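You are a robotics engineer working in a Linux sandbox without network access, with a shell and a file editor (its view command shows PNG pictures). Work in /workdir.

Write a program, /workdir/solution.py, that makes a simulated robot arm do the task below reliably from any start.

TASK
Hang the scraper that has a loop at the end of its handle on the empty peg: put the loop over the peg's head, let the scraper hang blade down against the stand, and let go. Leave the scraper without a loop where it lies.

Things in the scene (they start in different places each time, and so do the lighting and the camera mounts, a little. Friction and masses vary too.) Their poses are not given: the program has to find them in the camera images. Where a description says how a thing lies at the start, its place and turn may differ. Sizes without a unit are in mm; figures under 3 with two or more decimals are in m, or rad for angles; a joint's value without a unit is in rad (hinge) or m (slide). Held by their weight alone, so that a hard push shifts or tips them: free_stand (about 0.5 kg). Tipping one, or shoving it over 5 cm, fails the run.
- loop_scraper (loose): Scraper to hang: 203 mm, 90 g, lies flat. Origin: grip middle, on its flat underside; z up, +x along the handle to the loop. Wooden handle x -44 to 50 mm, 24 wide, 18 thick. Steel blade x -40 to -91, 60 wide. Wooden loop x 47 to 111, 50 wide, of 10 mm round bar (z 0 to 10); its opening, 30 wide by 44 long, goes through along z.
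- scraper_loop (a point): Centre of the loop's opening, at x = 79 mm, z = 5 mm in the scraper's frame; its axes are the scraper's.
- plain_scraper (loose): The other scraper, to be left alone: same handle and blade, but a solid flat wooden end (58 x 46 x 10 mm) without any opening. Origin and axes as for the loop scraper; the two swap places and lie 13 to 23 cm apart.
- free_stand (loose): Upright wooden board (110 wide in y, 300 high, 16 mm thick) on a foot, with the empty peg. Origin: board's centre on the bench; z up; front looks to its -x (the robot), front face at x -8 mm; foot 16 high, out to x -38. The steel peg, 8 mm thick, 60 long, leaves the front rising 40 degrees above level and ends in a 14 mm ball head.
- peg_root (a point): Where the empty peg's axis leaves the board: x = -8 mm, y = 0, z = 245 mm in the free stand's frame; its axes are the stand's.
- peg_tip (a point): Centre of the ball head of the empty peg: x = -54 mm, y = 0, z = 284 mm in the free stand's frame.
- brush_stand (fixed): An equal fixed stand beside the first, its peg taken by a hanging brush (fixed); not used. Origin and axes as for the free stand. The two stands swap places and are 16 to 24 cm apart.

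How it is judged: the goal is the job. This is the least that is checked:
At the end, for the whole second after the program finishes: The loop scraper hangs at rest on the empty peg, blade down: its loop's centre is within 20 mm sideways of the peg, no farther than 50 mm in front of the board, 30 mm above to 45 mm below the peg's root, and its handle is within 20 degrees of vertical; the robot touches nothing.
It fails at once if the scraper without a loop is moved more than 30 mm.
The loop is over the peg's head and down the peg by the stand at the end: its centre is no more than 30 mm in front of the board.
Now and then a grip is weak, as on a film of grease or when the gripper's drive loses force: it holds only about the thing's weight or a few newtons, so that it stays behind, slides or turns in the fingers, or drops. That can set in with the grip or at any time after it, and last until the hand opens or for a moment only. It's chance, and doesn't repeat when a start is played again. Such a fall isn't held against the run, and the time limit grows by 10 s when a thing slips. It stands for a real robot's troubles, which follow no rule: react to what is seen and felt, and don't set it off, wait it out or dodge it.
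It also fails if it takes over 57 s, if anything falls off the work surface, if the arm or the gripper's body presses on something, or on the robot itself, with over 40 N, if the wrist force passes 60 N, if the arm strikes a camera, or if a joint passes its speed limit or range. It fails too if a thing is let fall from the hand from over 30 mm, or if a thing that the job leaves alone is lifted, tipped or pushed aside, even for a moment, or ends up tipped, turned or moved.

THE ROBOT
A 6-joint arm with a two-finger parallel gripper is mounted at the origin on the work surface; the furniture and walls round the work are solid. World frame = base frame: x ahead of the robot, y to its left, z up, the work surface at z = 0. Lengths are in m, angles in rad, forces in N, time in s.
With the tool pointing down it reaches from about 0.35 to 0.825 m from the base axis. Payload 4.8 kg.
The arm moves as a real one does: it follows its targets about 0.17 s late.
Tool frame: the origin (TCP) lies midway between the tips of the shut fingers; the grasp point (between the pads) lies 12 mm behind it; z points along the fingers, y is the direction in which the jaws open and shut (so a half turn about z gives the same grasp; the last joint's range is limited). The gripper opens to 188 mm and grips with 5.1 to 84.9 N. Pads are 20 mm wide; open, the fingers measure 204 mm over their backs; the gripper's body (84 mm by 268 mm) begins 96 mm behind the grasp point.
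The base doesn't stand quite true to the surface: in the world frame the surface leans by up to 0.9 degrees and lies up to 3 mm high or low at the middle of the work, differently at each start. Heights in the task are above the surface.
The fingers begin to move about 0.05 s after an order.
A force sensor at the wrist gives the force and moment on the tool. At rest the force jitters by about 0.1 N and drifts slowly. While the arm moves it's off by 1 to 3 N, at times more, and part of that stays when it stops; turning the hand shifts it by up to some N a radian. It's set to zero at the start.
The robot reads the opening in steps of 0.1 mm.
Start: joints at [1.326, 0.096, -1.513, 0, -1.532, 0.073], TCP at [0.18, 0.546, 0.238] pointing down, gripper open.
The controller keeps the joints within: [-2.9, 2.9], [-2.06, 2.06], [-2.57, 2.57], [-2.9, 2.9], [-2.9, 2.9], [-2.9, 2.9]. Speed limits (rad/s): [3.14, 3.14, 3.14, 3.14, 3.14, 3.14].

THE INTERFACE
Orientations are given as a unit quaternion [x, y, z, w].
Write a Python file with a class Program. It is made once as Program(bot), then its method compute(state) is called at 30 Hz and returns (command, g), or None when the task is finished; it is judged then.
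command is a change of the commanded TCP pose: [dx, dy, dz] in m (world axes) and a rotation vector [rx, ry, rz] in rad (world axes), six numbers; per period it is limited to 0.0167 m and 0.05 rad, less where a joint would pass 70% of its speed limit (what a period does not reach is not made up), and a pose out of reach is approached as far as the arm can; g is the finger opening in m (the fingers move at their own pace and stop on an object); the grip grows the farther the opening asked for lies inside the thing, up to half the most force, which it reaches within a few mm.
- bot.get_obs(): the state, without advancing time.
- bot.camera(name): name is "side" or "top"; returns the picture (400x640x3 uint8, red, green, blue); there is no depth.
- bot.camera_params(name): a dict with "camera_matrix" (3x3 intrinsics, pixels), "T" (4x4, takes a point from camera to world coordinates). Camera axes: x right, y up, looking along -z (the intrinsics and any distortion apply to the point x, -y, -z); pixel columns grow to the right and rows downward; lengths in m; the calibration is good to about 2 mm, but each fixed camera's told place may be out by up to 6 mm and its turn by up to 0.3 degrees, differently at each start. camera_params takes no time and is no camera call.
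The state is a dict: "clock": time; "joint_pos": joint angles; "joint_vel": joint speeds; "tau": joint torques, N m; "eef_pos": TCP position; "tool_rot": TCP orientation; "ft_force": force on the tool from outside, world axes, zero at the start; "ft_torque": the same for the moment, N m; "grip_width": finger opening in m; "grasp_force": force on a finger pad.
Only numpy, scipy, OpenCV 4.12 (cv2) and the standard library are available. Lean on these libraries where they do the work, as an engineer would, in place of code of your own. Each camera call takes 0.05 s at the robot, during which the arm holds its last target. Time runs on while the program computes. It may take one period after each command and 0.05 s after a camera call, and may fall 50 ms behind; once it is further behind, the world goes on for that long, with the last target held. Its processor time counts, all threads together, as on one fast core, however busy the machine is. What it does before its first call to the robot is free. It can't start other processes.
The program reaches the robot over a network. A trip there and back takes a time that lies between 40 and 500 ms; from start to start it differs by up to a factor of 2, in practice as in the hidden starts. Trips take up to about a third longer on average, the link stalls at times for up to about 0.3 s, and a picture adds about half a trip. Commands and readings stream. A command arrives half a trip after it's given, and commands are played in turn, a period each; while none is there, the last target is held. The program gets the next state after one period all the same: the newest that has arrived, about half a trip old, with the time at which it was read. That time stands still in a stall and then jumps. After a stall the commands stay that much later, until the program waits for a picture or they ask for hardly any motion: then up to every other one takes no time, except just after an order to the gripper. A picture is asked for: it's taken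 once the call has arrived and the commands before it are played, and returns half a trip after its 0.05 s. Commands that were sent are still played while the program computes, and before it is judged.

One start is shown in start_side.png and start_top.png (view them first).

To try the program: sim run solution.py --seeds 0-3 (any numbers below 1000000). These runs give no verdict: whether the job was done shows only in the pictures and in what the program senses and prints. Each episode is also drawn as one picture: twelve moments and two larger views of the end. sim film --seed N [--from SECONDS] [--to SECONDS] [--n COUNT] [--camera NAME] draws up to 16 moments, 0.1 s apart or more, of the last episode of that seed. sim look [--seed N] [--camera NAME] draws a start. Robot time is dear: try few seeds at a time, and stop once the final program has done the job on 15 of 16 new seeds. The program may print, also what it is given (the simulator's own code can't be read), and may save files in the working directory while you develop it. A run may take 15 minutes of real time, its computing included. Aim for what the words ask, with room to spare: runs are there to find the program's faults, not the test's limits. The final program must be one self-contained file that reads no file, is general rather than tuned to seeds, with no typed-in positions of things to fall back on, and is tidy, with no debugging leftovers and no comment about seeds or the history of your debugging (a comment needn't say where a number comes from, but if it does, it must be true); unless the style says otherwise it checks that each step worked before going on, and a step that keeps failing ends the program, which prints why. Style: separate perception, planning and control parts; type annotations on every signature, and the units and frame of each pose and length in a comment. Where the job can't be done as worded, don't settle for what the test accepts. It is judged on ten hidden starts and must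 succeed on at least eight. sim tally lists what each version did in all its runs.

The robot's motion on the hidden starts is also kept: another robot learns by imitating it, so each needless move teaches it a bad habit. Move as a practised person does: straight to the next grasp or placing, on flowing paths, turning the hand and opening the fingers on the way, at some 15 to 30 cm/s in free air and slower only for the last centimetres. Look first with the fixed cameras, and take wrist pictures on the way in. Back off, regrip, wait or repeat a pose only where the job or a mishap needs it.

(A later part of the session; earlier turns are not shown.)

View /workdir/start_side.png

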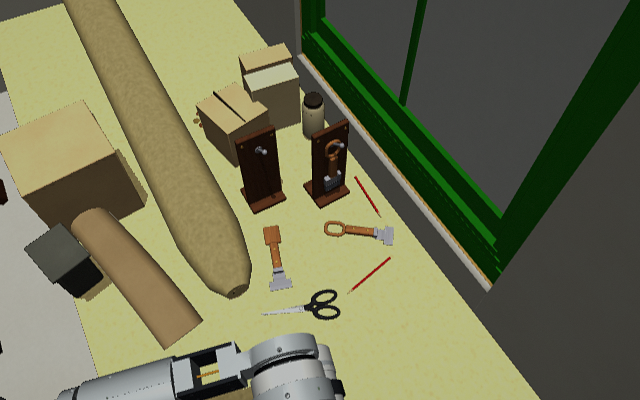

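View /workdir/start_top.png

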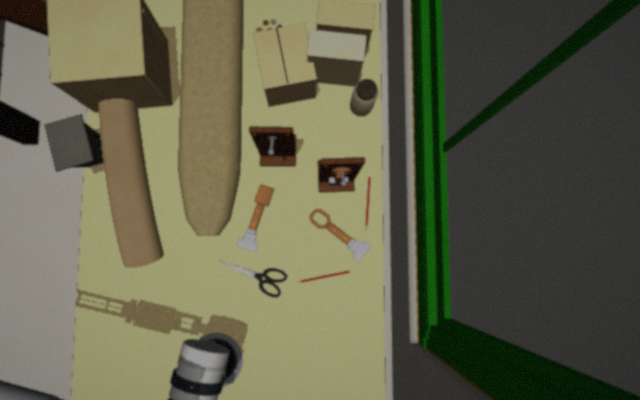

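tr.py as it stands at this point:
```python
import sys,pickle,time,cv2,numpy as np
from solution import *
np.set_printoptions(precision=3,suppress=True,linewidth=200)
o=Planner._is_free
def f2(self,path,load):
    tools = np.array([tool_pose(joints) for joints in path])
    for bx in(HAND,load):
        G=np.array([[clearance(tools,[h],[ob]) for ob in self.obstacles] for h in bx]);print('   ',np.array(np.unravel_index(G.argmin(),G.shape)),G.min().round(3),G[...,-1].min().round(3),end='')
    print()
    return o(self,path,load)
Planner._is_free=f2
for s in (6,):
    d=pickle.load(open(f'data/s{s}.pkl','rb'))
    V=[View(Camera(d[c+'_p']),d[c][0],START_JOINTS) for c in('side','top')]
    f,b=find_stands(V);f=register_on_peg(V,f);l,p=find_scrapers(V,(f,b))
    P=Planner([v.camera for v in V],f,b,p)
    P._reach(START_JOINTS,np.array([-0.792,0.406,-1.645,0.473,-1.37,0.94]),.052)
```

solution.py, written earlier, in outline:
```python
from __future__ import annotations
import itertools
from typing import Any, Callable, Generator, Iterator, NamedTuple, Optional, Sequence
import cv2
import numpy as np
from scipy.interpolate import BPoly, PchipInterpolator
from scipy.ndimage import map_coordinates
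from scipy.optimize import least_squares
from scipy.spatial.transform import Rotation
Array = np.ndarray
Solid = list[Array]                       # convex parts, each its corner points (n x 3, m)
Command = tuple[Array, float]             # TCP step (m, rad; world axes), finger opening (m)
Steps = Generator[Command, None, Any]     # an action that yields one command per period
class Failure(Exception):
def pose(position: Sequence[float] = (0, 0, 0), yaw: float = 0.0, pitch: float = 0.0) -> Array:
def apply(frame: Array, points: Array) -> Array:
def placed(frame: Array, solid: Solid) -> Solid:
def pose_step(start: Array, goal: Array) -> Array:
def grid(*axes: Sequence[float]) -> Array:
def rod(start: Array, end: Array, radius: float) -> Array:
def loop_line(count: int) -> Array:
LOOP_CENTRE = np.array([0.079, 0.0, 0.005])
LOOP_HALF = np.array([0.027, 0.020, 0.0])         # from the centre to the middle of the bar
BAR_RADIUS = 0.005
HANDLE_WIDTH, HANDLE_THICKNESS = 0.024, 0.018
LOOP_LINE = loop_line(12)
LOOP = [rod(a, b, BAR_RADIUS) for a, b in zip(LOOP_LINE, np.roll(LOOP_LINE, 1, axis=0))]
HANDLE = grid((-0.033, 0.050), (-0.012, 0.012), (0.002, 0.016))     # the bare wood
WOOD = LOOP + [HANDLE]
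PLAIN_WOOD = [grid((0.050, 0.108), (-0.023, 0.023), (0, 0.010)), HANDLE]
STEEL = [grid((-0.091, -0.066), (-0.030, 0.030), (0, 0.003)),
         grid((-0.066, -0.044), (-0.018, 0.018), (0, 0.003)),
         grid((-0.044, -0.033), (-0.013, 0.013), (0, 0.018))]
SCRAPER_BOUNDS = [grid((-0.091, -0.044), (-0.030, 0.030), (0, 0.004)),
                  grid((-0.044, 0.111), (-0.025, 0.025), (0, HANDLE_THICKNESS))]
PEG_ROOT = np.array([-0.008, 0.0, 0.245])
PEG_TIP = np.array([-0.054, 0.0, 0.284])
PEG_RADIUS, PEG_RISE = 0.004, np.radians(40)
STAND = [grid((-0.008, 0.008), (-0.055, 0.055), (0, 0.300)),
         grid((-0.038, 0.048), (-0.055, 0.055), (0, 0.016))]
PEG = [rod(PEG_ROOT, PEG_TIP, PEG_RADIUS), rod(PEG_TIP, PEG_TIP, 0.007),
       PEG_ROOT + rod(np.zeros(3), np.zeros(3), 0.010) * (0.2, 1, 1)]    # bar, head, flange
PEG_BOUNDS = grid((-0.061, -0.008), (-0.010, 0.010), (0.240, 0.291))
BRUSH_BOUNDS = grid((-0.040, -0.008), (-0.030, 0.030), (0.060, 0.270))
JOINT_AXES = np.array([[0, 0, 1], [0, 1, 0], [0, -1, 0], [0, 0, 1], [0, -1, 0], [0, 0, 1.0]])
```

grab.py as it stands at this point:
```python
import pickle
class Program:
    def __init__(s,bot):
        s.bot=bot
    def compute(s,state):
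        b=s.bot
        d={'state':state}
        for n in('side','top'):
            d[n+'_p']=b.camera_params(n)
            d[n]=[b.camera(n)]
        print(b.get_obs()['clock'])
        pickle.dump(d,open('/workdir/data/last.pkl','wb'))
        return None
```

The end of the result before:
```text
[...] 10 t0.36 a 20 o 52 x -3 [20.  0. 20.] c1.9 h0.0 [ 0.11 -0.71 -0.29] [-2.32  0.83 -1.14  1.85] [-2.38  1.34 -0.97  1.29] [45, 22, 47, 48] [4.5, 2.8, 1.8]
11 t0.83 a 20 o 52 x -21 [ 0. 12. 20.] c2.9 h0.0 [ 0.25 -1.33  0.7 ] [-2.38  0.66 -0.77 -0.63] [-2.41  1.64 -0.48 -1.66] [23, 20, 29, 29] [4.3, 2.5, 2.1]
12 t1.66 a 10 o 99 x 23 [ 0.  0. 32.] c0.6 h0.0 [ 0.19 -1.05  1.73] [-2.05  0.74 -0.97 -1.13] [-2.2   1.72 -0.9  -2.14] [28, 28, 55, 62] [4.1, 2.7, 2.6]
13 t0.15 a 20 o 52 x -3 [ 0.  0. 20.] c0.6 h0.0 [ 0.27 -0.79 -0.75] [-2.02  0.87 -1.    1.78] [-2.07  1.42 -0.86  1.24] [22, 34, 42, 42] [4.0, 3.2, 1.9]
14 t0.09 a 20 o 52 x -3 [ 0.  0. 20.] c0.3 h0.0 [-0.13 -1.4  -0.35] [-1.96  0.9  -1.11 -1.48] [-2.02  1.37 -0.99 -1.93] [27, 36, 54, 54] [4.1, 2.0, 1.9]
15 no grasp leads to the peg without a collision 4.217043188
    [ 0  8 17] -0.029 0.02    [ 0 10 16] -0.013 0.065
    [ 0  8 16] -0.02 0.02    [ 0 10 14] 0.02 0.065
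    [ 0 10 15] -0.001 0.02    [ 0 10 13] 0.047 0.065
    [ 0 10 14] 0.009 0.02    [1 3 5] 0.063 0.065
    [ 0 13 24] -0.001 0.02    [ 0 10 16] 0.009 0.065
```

```bash
cd /workdir; cat > tail.py <<'E'

import pickle as _pk
np.set_printoptions(precision=1,suppress=True,linewidth=200)
_Base=Program
class _Bot:
    def __init__(s,b): s.b=b; s.pics=[]
    def get_obs(s): return s.b.get_obs()
    def camera_params(s,n): return s.b.camera_params(n)
    def camera(s,n):
        p=s.b.camera(n); s.pics.append((n,p,s.b.get_obs())); return p
_pick=Planner.pick
def _p(s,j,sc,*a):
    k=_pick(s,j,sc,*a);T=np.linalg.inv(k.grasp.held);i=np.abs(s.stand@STANCE_FRAMES-k.hang.keyframes).sum((1,2,3)).argmin()
    print('stand',s.stand[:2,3]*1000,'scr',sc[:2,3]*1000,round(np.degrees(np.arctan2(sc[1,0],sc[0,0]))),'tilt',round(np.degrees(np.arcsin(-T[0,2]))),'open',round(k.grasp.opening*1000),'x',round(T[0,3]*1000),np.degrees(STANCES[i]),'cost %.1f %.1f'%(k.grasp.cost,k.hang.cost))
    return k
Planner.pick=_p
class Program(_Base):
    def __init__(s,bot):
        s.log=[];s.sights=[];_Base.__init__(s,_Bot(bot))
    def _sight(s,views,*a):
        r=_Base._sight(s,views,*a); s.sights.append((len(s.bot.pics),a,tuple(r)))
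        D=np.linalg.inv(a[1])@r.scraper
        print('t%.1f sight'%s.arm.state['clock'],(apply(D,LOOP_CENTRE)-LOOP_CENTRE)*1000,'turn %.0f'%np.degrees(np.arcsin(D[0,2])),'score %.2f'%r.score,r.slipped,'w %.1f'%(1000*s.arm.state['grip_width']),'err',pose_step(tool_pose(s.arm.joints),s.arm.tool())[:3]*1000)
        return r
    def compute(s,state):
        c=None
        try:
            c=_Base.compute(s,state); s.log.append((state,s.arm.joints,s.arm.opening))
        finally:
            if c is None: _pk.dump(dict(log=s.log,pics=s.bot.pics,sights=s.sights,par=[s.bot.camera_params(n) for n in CAMERAS]),open('/workdir/data/last.pkl','wb'))
        return c
E
cat > go.sh <<'E'
cd /workdir; cat solution.py tail.py $EXTRA > dbg.py
for s in "$@"; do sim run dbg.py --seeds $s $FILM | grep -v -e '^1 run' -e printed: | sed 's/(forces.*limit)//'; mv data/last.pkl data/r$s.pkl; done
E
cat > show.py <<'E'
import sys,pickle,cv2,numpy as np
from solution import *
rows=[]
for s in sys.argv[1:]:
    d=pickle.load(open(f'data/r{s}.pkl','rb'));C=[Camera(p) for p in d['par']]
    F=[View(c,p[1],START_JOINTS) for c,p in zip(C,d['pics'])];f,b=find_stands(F);f=register_on_peg(F,f)
    row=[]
    for n,a,r in ([d['sights'][0],d['sights'][-1]]):
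        for i in(0,1):
            _,im,st=d['pics'][n-2+i];c=(C[i].project(apply(f,PEG_TIP))-(35,30)).astype(int);S=5
            cr=lambda x:cv2.resize(x[c[1]:c[1]+80,c[0]:c[0]+70],None,fx=S,fy=S,interpolation=cv2.INTER_CUBIC)
            o=cr(im[...,::-1])
            for p in (C[i].project(apply(r[0],LOOP_LINE))-c+.5)*S: cv2.circle(o,tuple(p.astype(int)),1,(0,255,0),-1)
            cv2.putText(o,s,(3,15),0,.6,(255,0,0),2);row.append(o)
            if len(row)<4: row.append(cv2.cvtColor(cr(np.clip(128+200*raised_wood_edges(View(C[i],im,st['joint_pos'],F[i]),F[i],f),0,255).astype('u1')),8))
    rows.append(np.hstack(row))
cv2.imwrite('pics/s.png',np.vstack(rows))
E
FILM=--film bash go.sh 0 1 4 12; python3 show.py 0 1 4 12
```

View /workdir/pics/s.png

```text
seed 0: ran (14.32 s, 0.57 s of it while the program computed)
  peaks : {'wrist_N': 4.88, 'joint_speed': 0.38}
    stand [ 652.  -215.1] scr [ 471.1 -163.7] -172 tilt 10 open 52 x -2 [10.  0. 20.] cost 0.8 0.9
    t9.0 sight [-3.5  2.5 -1.5] turn 0 score 0.83 False w 23.7 err [-0.2  0.1 -1. ]
    t12.9 sight [-4.   2.  -3.5] turn 0 score 0.61 False w 46.0 err [ 0.1 -0.2 -0.3]
    The scraper hangs on the peg.
seed 0 drawn, picture: /workdir/pics/film_18_0.png
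seed 1: ran (13.12 s, 1.07 s of it while the program computed)
  peaks : {'wrist_N': 4.75, 'joint_speed': 0.38}
    stand [ 553.7 -348.2] scr [ 434.9 -256.1] 50 tilt -10 open 72 x 2 [-10.   0.  20.] cost 5.4 0.6
    t8.4 sight [-3.   3.5  3. ] turn 0 score 0.78 False w 23.7 err [-0.1 -0.3 -0.5]
    t11.8 sight [-9.5 -3.5 -7.5] turn 0 score 0.61 False w 46.0 err [ 0.1 -0.2 -0.2]
    The scraper hangs on the peg.
seed 1 drawn, picture: /workdir/pics/film_19_1.png
seed 4: ran (14.59 s, 0.78 s of it while the program computed)
  peaks : {'wrist_N': 5.31, 'joint_speed': 0.25}
    stand [ 599.3 -158.6] scr [ 396.7 -385.9] -177 tilt 40 open 52 x -6 [0. 0. 8.] cost 0.6 1.2
    t9.9 sight [-7.5 -0.5  8. ] turn 0 score 0.78 False w 23.7 err [ 0.   1.4 -1. ]
    t13.2 sight [-9. -1. -8.] turn 0 score 0.66 False w 46.0 err [ 0.1 -0.1 -0.3]
    The scraper hangs on the peg.
seed 4 drawn, picture: /workdir/pics/film_20_4.png
seed 12: ran (15.72 s, 1.87 s of it while the program computed)
  peaks : {'wrist_N': 6.35, 'joint_speed': 0.51}
    stand [ 609.5 -367.6] scr [ 521.4 -178.1] -112 tilt 10 open 99 x 23 [ 0.  0. 32.] cost 5.3 0.6
    t10.2 sight [-3.5  1.5 -2. ] turn 0 score 0.86 False w 23.7 err [-0.1 -0.1 -0.1]
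    t14.4 sight [-5.5  4.5 -5.5] turn -0 score 0.47 False w 46.0 err [-0.3 -0.6 -0.3]
    The scraper hangs on the peg.
seed 12 drawn, picture: /workdir/pics/film_21_12.png
```

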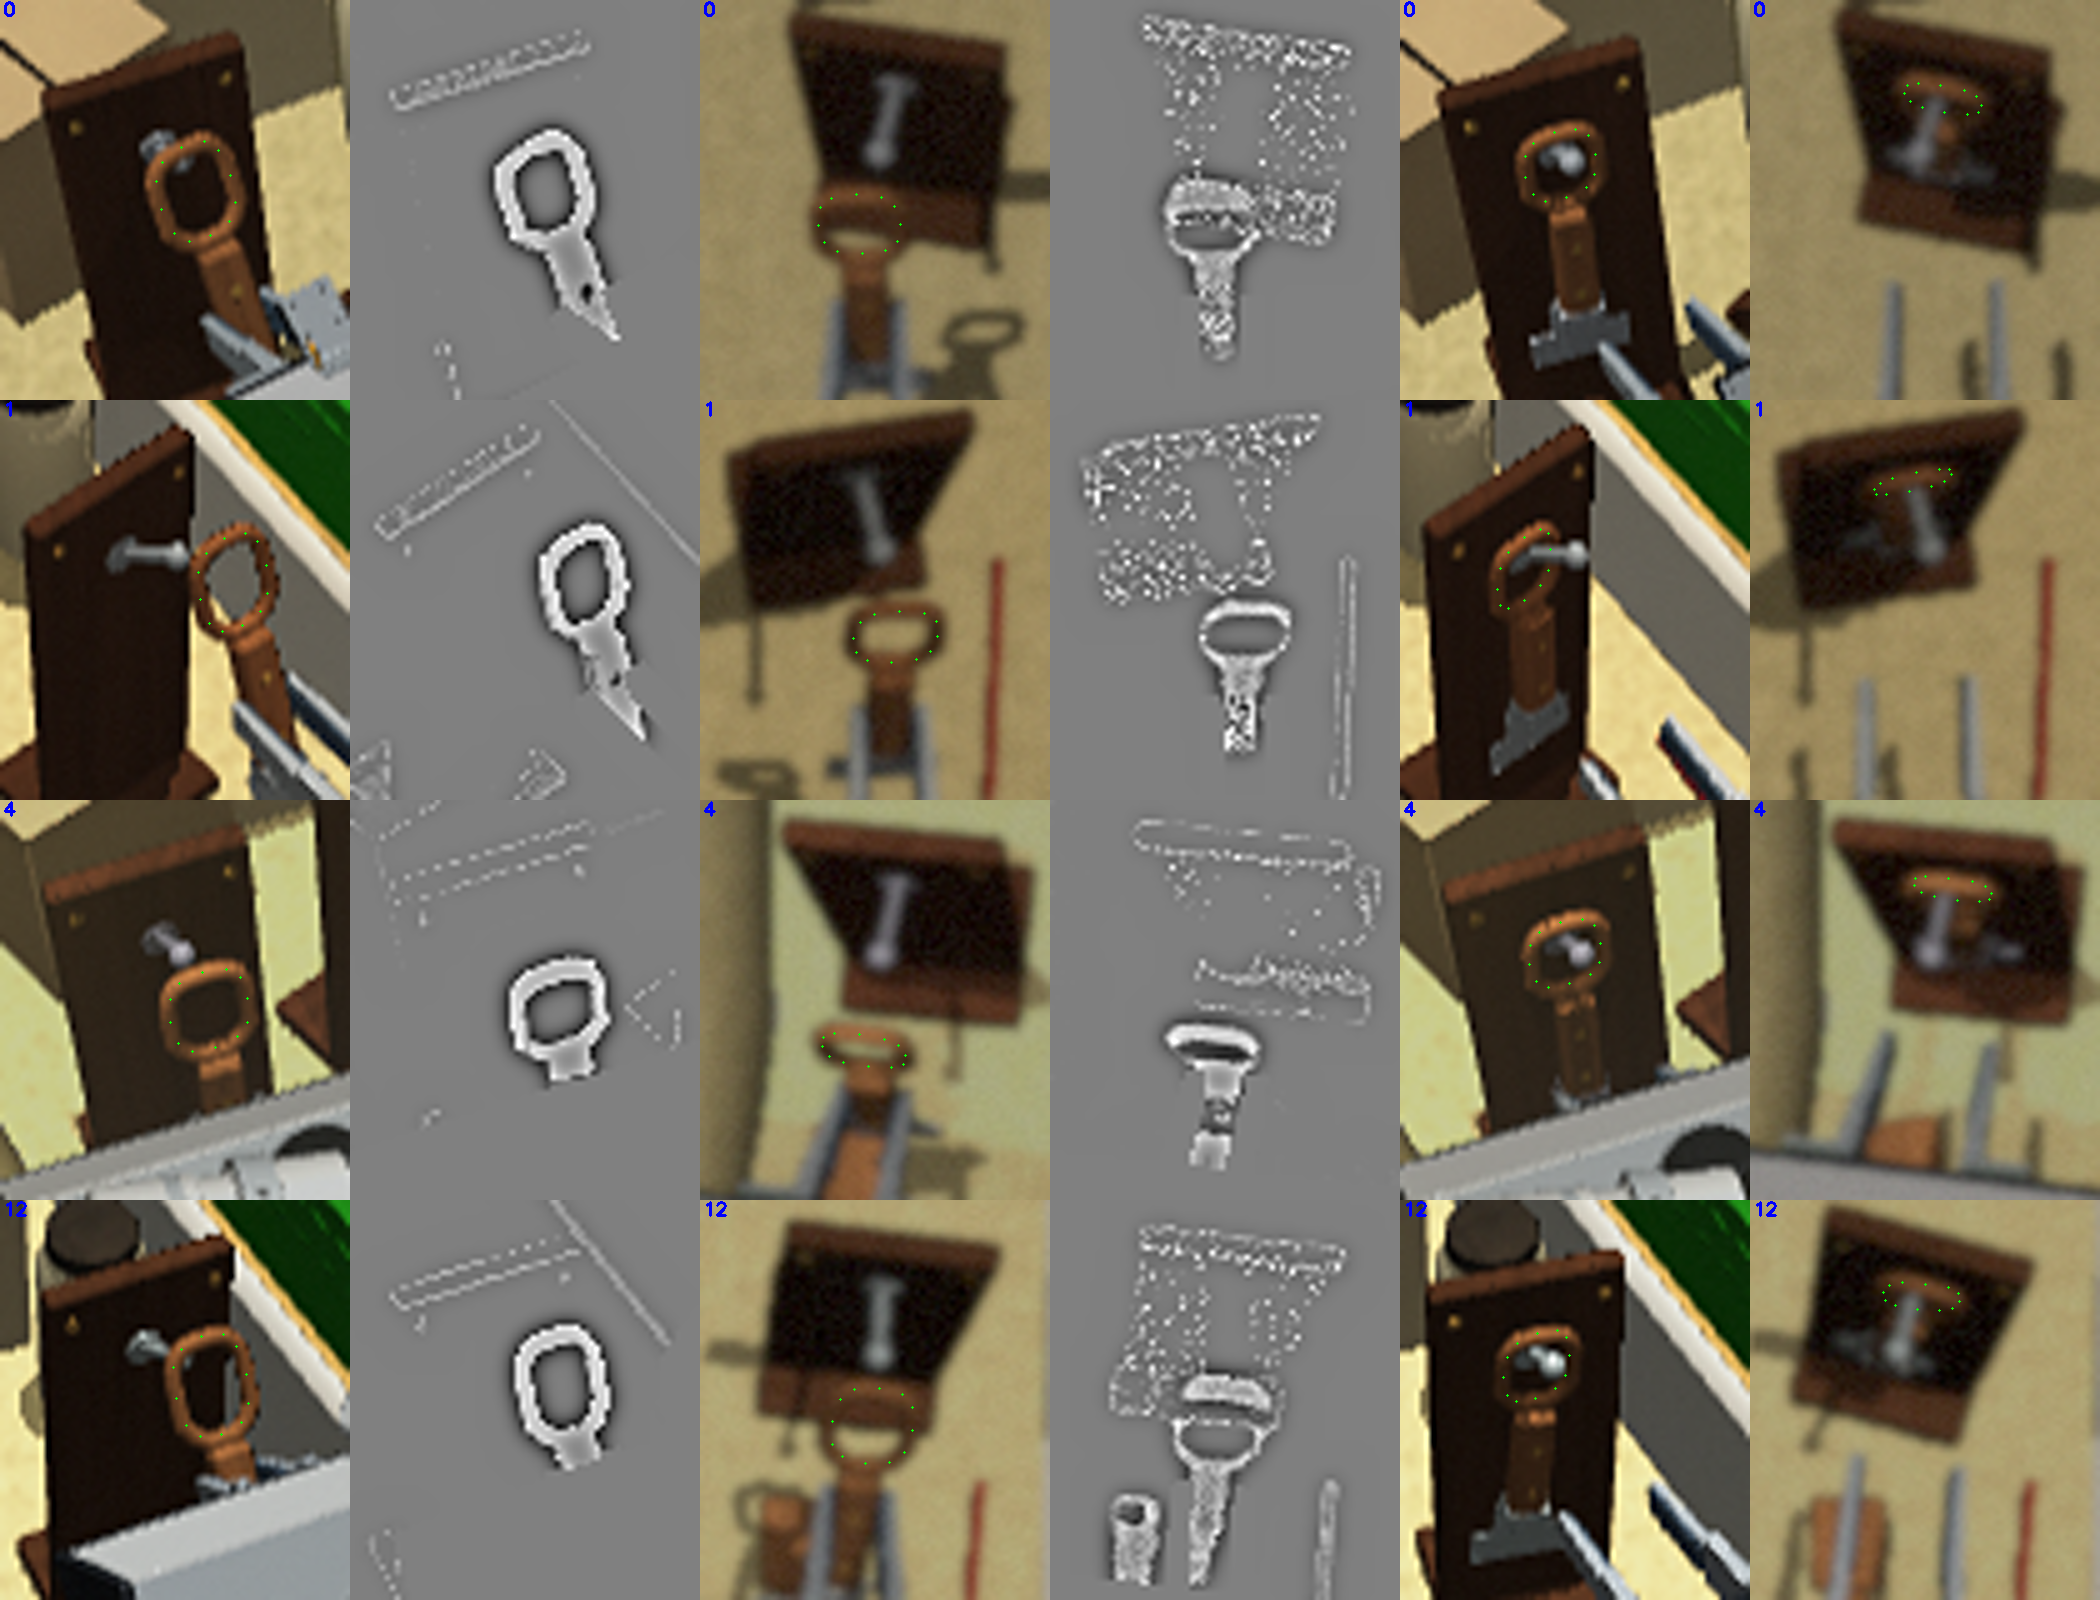

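```bash
cd /workdir; cat > plot.py <<'E'
import sys,pickle,cv2,numpy as np
rows=[]
for s in sys.argv[1:]:
    L=pickle.load(open(f'data/r{s}.pkl','rb'))['log'];g=lambda k:np.array([l[0][k] for l in L]);t=g('clock')
    im=np.full((330,1800,3),255,'u1');k=1780/t[-1]
    for i in range(int(t[-1])+1): im[:,int(i*k)]=220;cv2.putText(im,str(i),(int(i*k),325),0,.4,0)
    def pl(y,c): cv2.polylines(im,[np.c_[t*k,y].astype('i4')],False,c,1,cv2.LINE_AA)
    for i,c in enumerate(((0,0,255),(0,160,0),(255,0,0))): pl(80-12*g('ft_force')[:,i],c)
    P=g('eef_pos');v=np.r_[0,0,np.linalg.norm(P[4:]-P[:-4],axis=1)/(t[4:]-t[:-4]+1e-6),0,0]
    pl(310-400*v,(0,0,0));pl(310-3*g('grasp_force'),(200,0,200));pl(310-1500*g('grip_width').clip(0,.1),(0,140,255));pl(310-400*P[:,2],(200,200,0))
    im[80]//=2;im[-1]=0;cv2.putText(im,s,(3,15),0,.6,(255,0,0),2);rows.append(im)
cv2.imwrite('pics/pl.png',np.vstack(rows))
E
python3 plot.py 0 1 4 12
```

View /workdir/pics/pl.png

View /workdir/pics/film_21_12.png

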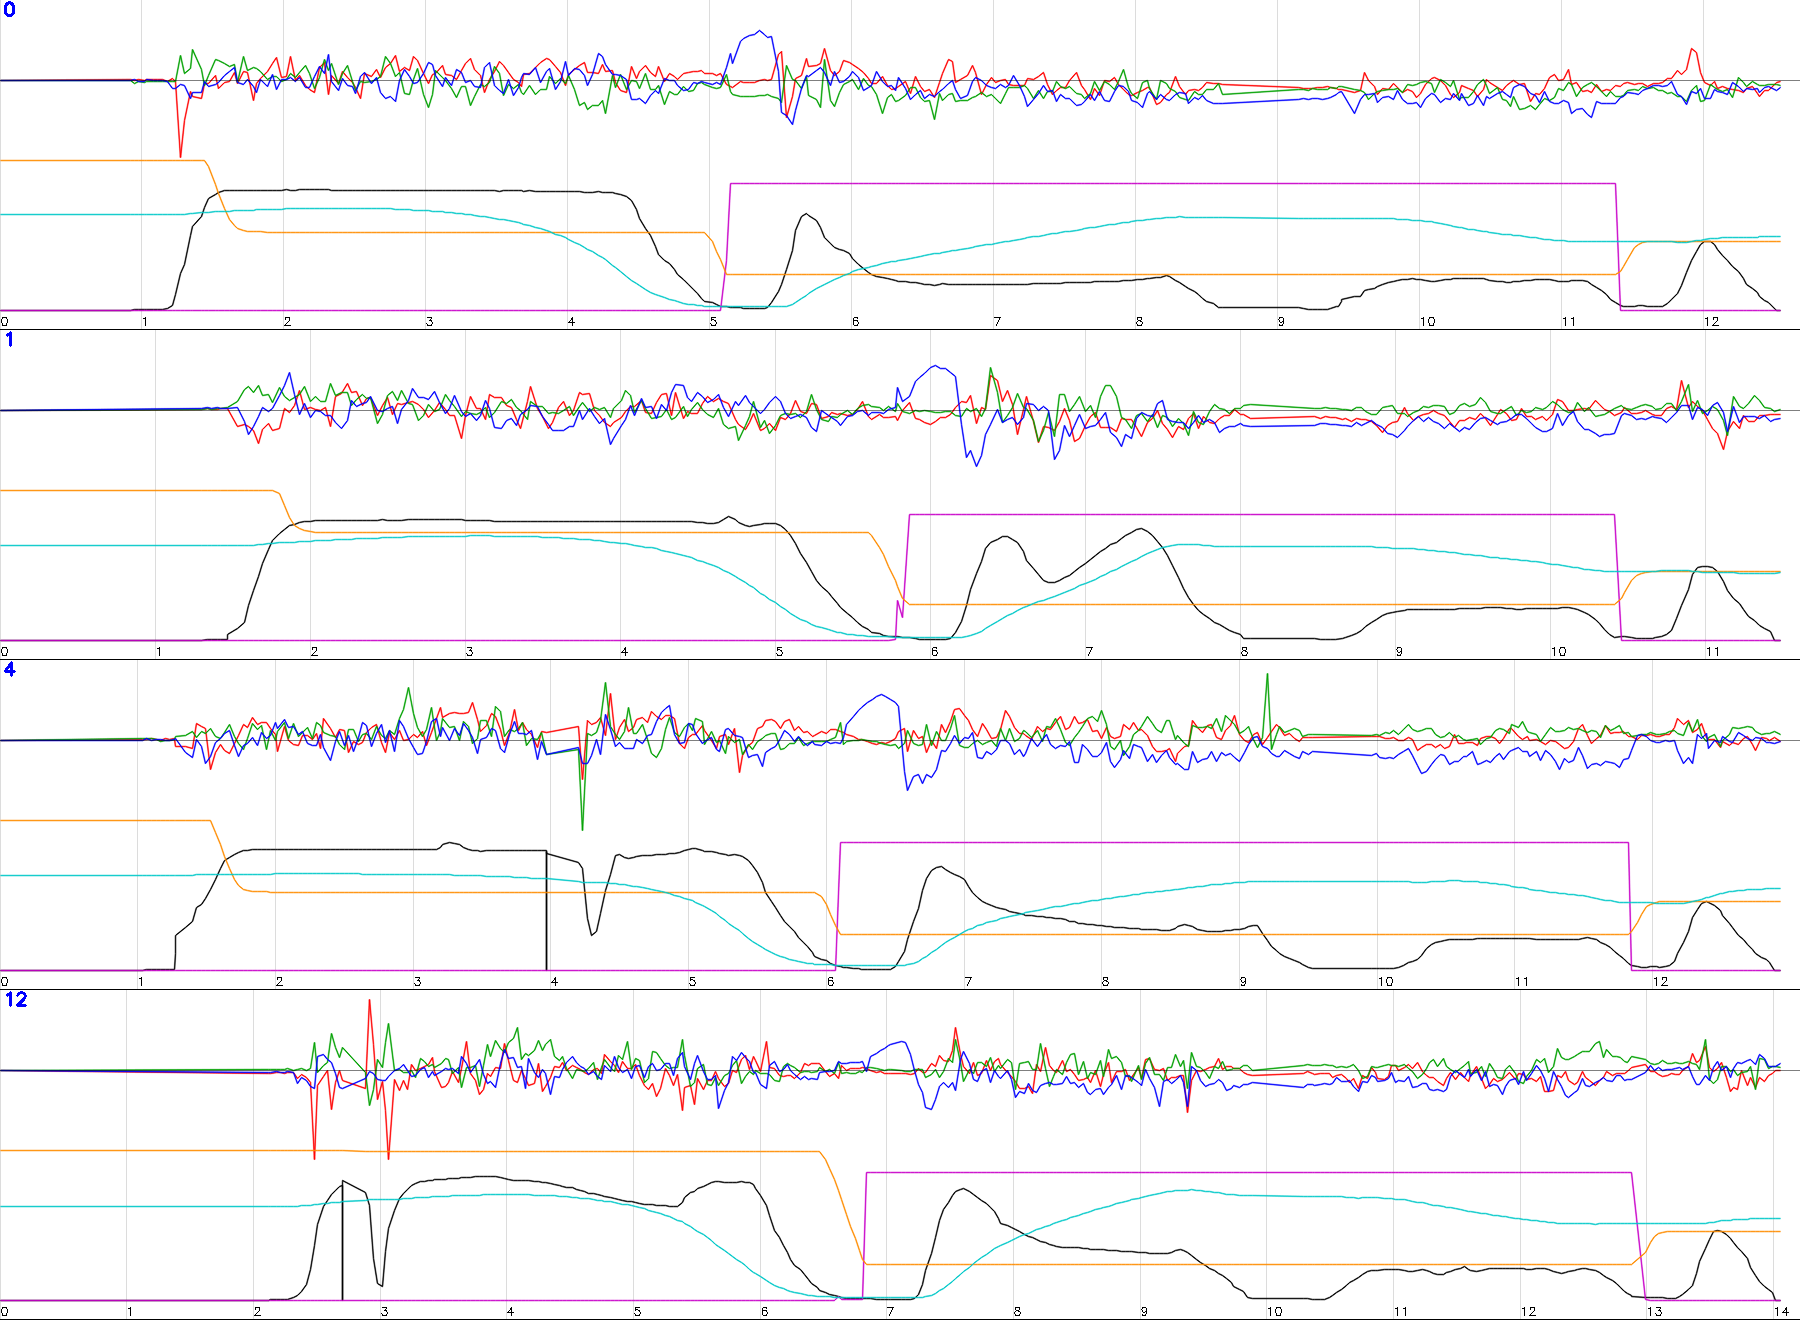

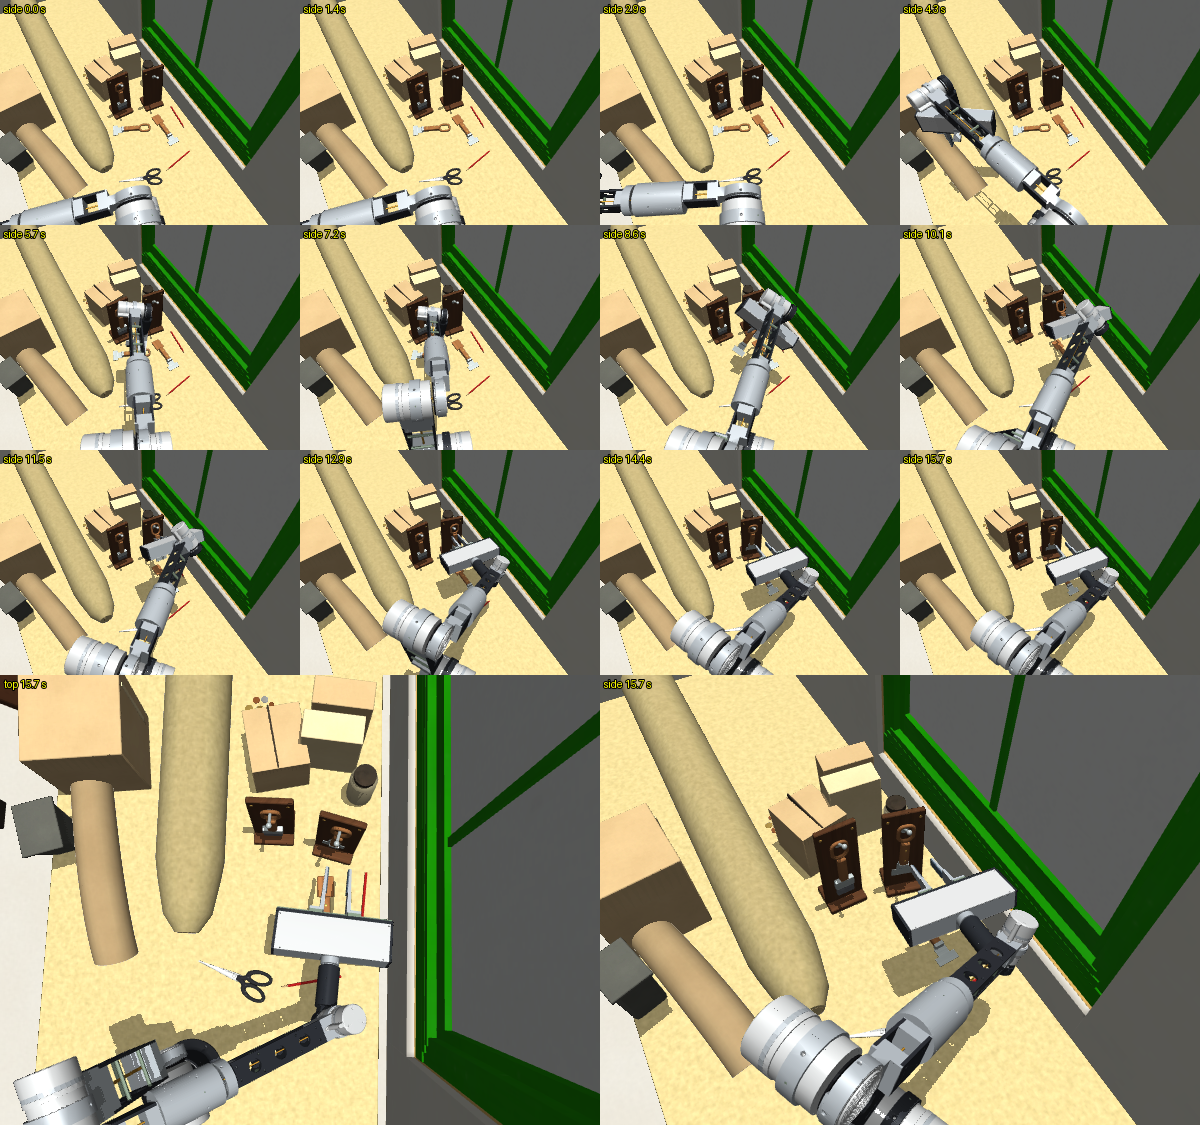

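```bash
cd /workdir; cat > tr.py <<'E'
import sys,pickle,time,cv2,numpy as np
import solution as S
from solution import *
np.set_printoptions(precision=2,suppress=True,linewidth=200)
f=pose((.656,-.226,0),np.radians(-7));b=pose((.517,-.305,0),np.radians(13))
P=Planner([],f,b,None)
G=grid(range(-60,51,10),(-36,-24,-12,0,12,24,36),(8,20))
for rl in (5,15):
  S.RELEASE_LEAN=np.radians(rl)
  F=np.array([Stance(*a).keyframes() for a in np.radians(G)]);res=[]
  for tilt,along in grid(range(-10,61,10),(-18,0,25)):
    t=np.radians(tilt);c=.01*np.sin(t);T=pose((along/1000-c,0,.005+abs(c)),pitch=np.pi+t)@pose(yaw=np.pi)
    tools=f@F@T;g=clearance(tools.reshape(-1,4,4),HAND,P.obstacles).reshape(-1,4).min(1)
    for i in np.where(g>.004)[0]:
        q=None
        for q4 in(.9,-.9):
            if q is None: q=solve_joints(tools[i,3],np.array([-.5,0,-2,q4,-.9,0]))
        res.append((g[i],tilt,along,G[i],q))
  print(rl,len(res))
  res.sort(key=lambda r:-r[0]*1000+abs(r[3][0])*.15+abs(r[3][1])*.4)
  for r in res[:22]: print('%.0f'%(r[0]*1000),*r[1:])
E
python3 tr.py
```

```text
5 1004
64 10.0 0.0 [-50.   0.   8.] [ 0.16  0.07 -2.32 -1.7  -1.1   2.37]
64 10.0 0.0 [-50.   0.  20.] [ 0.16  0.07 -2.32 -1.7  -1.1   2.37]
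62 10.0 25.0 [-50.   0.   8.] [ 0.16  0.02 -2.32 -1.67 -1.09  2.3 ]
62 10.0 25.0 [-50.   0.  20.] [ 0.16  0.02 -2.32 -1.67 -1.09  2.3 ]
60 10.0 -18.0 [-50.   0.   8.] [ 0.16  0.11 -2.33 -1.72 -1.1   2.41]
60 10.0 -18.0 [-50.   0.  20.] [ 0.16  0.11 -2.33 -1.72 -1.1   2.41]
64 10.0 0.0 [-50. -12.   8.] [ 0.17  0.07 -2.32 -1.65 -1.14  2.15]
64 10.0 0.0 [-50. -12.  20.] [ 0.17  0.07 -2.32 -1.65 -1.14  2.15]
62 10.0 25.0 [-50. -12.   8.] [ 0.17  0.04 -2.3  -1.62 -1.14  2.09]
62 10.0 25.0 [-50. -12.  20.] [ 0.17  0.04 -2.3  -1.62 -1.14  2.09]
62 10.0 25.0 [-50.  12.   8.] [ 0.15  0.01 -2.33 -1.72 -1.05  2.53]
62 10.0 25.0 [-50.  12.  20.] [ 0.15  0.01 -2.33 -1.72 -1.05  2.53]
57 20.0 -18.0 [-50.   0.   8.] [ 0.14  0.01 -2.29 -1.49 -0.97  2.18]
57 20.0 -18.0 [-50.   0.  20.] [ 0.14  0.01 -2.29 -1.49 -0.97  2.18]
55 20.0 0.0 [-50.   0.   8.] [ 0.14 -0.02 -2.28 -1.47 -0.98  2.13]
55 20.0 0.0 [-50.   0.  20.] [ 0.14 -0.02 -2.28 -1.47 -0.98  2.13]
69 20.0 25.0 [-50. -36.   8.] [ 0.2   0.09 -2.15 -1.36 -1.27  1.51]
69 20.0 25.0 [-50. -36.  20.] [ 0.2   0.09 -2.15 -1.36 -1.27  1.51]
58 10.0 0.0 [-50.  12.   8.] [ 0.15  0.07 -2.32 -1.75 -1.06  2.59]
58 10.0 0.0 [-50.  12.  20.] [ 0.15  0.07 -2.32 -1.75 -1.06  2.59]
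63 10.0 25.0 [-50. -24.   8.] [ 0.18  0.05 -2.29 -1.6  -1.2   1.88]
63 10.0 25.0 [-50. -24.  20.] [ 0.18  0.05 -2.29 -1.6  -1.2   1.88]
15 1211
71 0.0 0.0 [-50.   0.  20.] [ 0.19  0.05 -2.33 -1.67 -1.12  2.36]
69 10.0 -18.0 [-50.   0.   8.] [ 0.18 -0.02 -2.31 -1.46 -1.    2.17]
69 10.0 -18.0 [-50.   0.  20.] [ 0.18 -0.02 -2.31 -1.46 -1.    2.17]
68 0.0 25.0 [-50.   0.   8.] [ 0.18  0.01 -2.32 -1.65 -1.11  2.29]
68 0.0 25.0 [-50.   0.  20.] [ 0.18  0.01 -2.32 -1.65 -1.11  2.29]
71 0.0 25.0 [-50. -12.   8.] [ 0.19  0.02 -2.31 -1.6  -1.16  2.08]
71 0.0 25.0 [-50. -12.  20.] [ 0.19  0.02 -2.31 -1.6  -1.16  2.08]
66 10.0 0.0 [-50.   0.   8.] [ 0.18 -0.05 -2.29 -1.44 -1.    2.12]
66 10.0 0.0 [-50.   0.  20.] [ 0.18 -0.05 -2.29 -1.44 -1.    2.12]
69 10.0 0.0 [-50. -12.   8.] [ 0.2  -0.01 -2.26 -1.39 -1.09  1.91]
69 10.0 0.0 [-50. -12.  20.] [ 0.2  -0.01 -2.26 -1.39 -1.09  1.91]
69 10.0 -18.0 [-50. -12.   8.] [ 0.2   0.01 -2.28 -1.41 -1.09  1.96]
69 10.0 -18.0 [-50. -12.  20.] [ 0.2   0.01 -2.28 -1.41 -1.09  1.96]
68 0.0 0.0 [-50. -12.  20.] [ 0.2   0.05 -2.33 -1.62 -1.17  2.14]
68 10.0 0.0 [-50.  12.   8.] [ 0.15 -0.08 -2.33 -1.52 -0.91  2.35]
68 10.0 0.0 [-50.  12.  20.] [ 0.15 -0.08 -2.33 -1.52 -0.91  2.35]
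72 0.0 25.0 [-50. -24.   8.] [ 0.2   0.04 -2.29 -1.58 -1.21  1.87]
72 0.0 25.0 [-50. -24.  20.] [ 0.2   0.04 -2.29 -1.58 -1.21  1.87]
67 0.0 25.0 [-50.  12.   8.] [ 0.17 -0.01 -2.34 -1.7  -1.06  2.52]
67 0.0 25.0 [-50.  12.  20.] [ 0.17 -0.01 -2.34 -1.7  -1.06  2.52]
62 10.0 25.0 [-50.   0.   8.] [ 0.17 -0.08 -2.27 -1.41 -1.    2.05]
62 10.0 25.0 [-50.   0.  20.] [ 0.17 -0.08 -2.27 -1.41 -1.    2.05]
```

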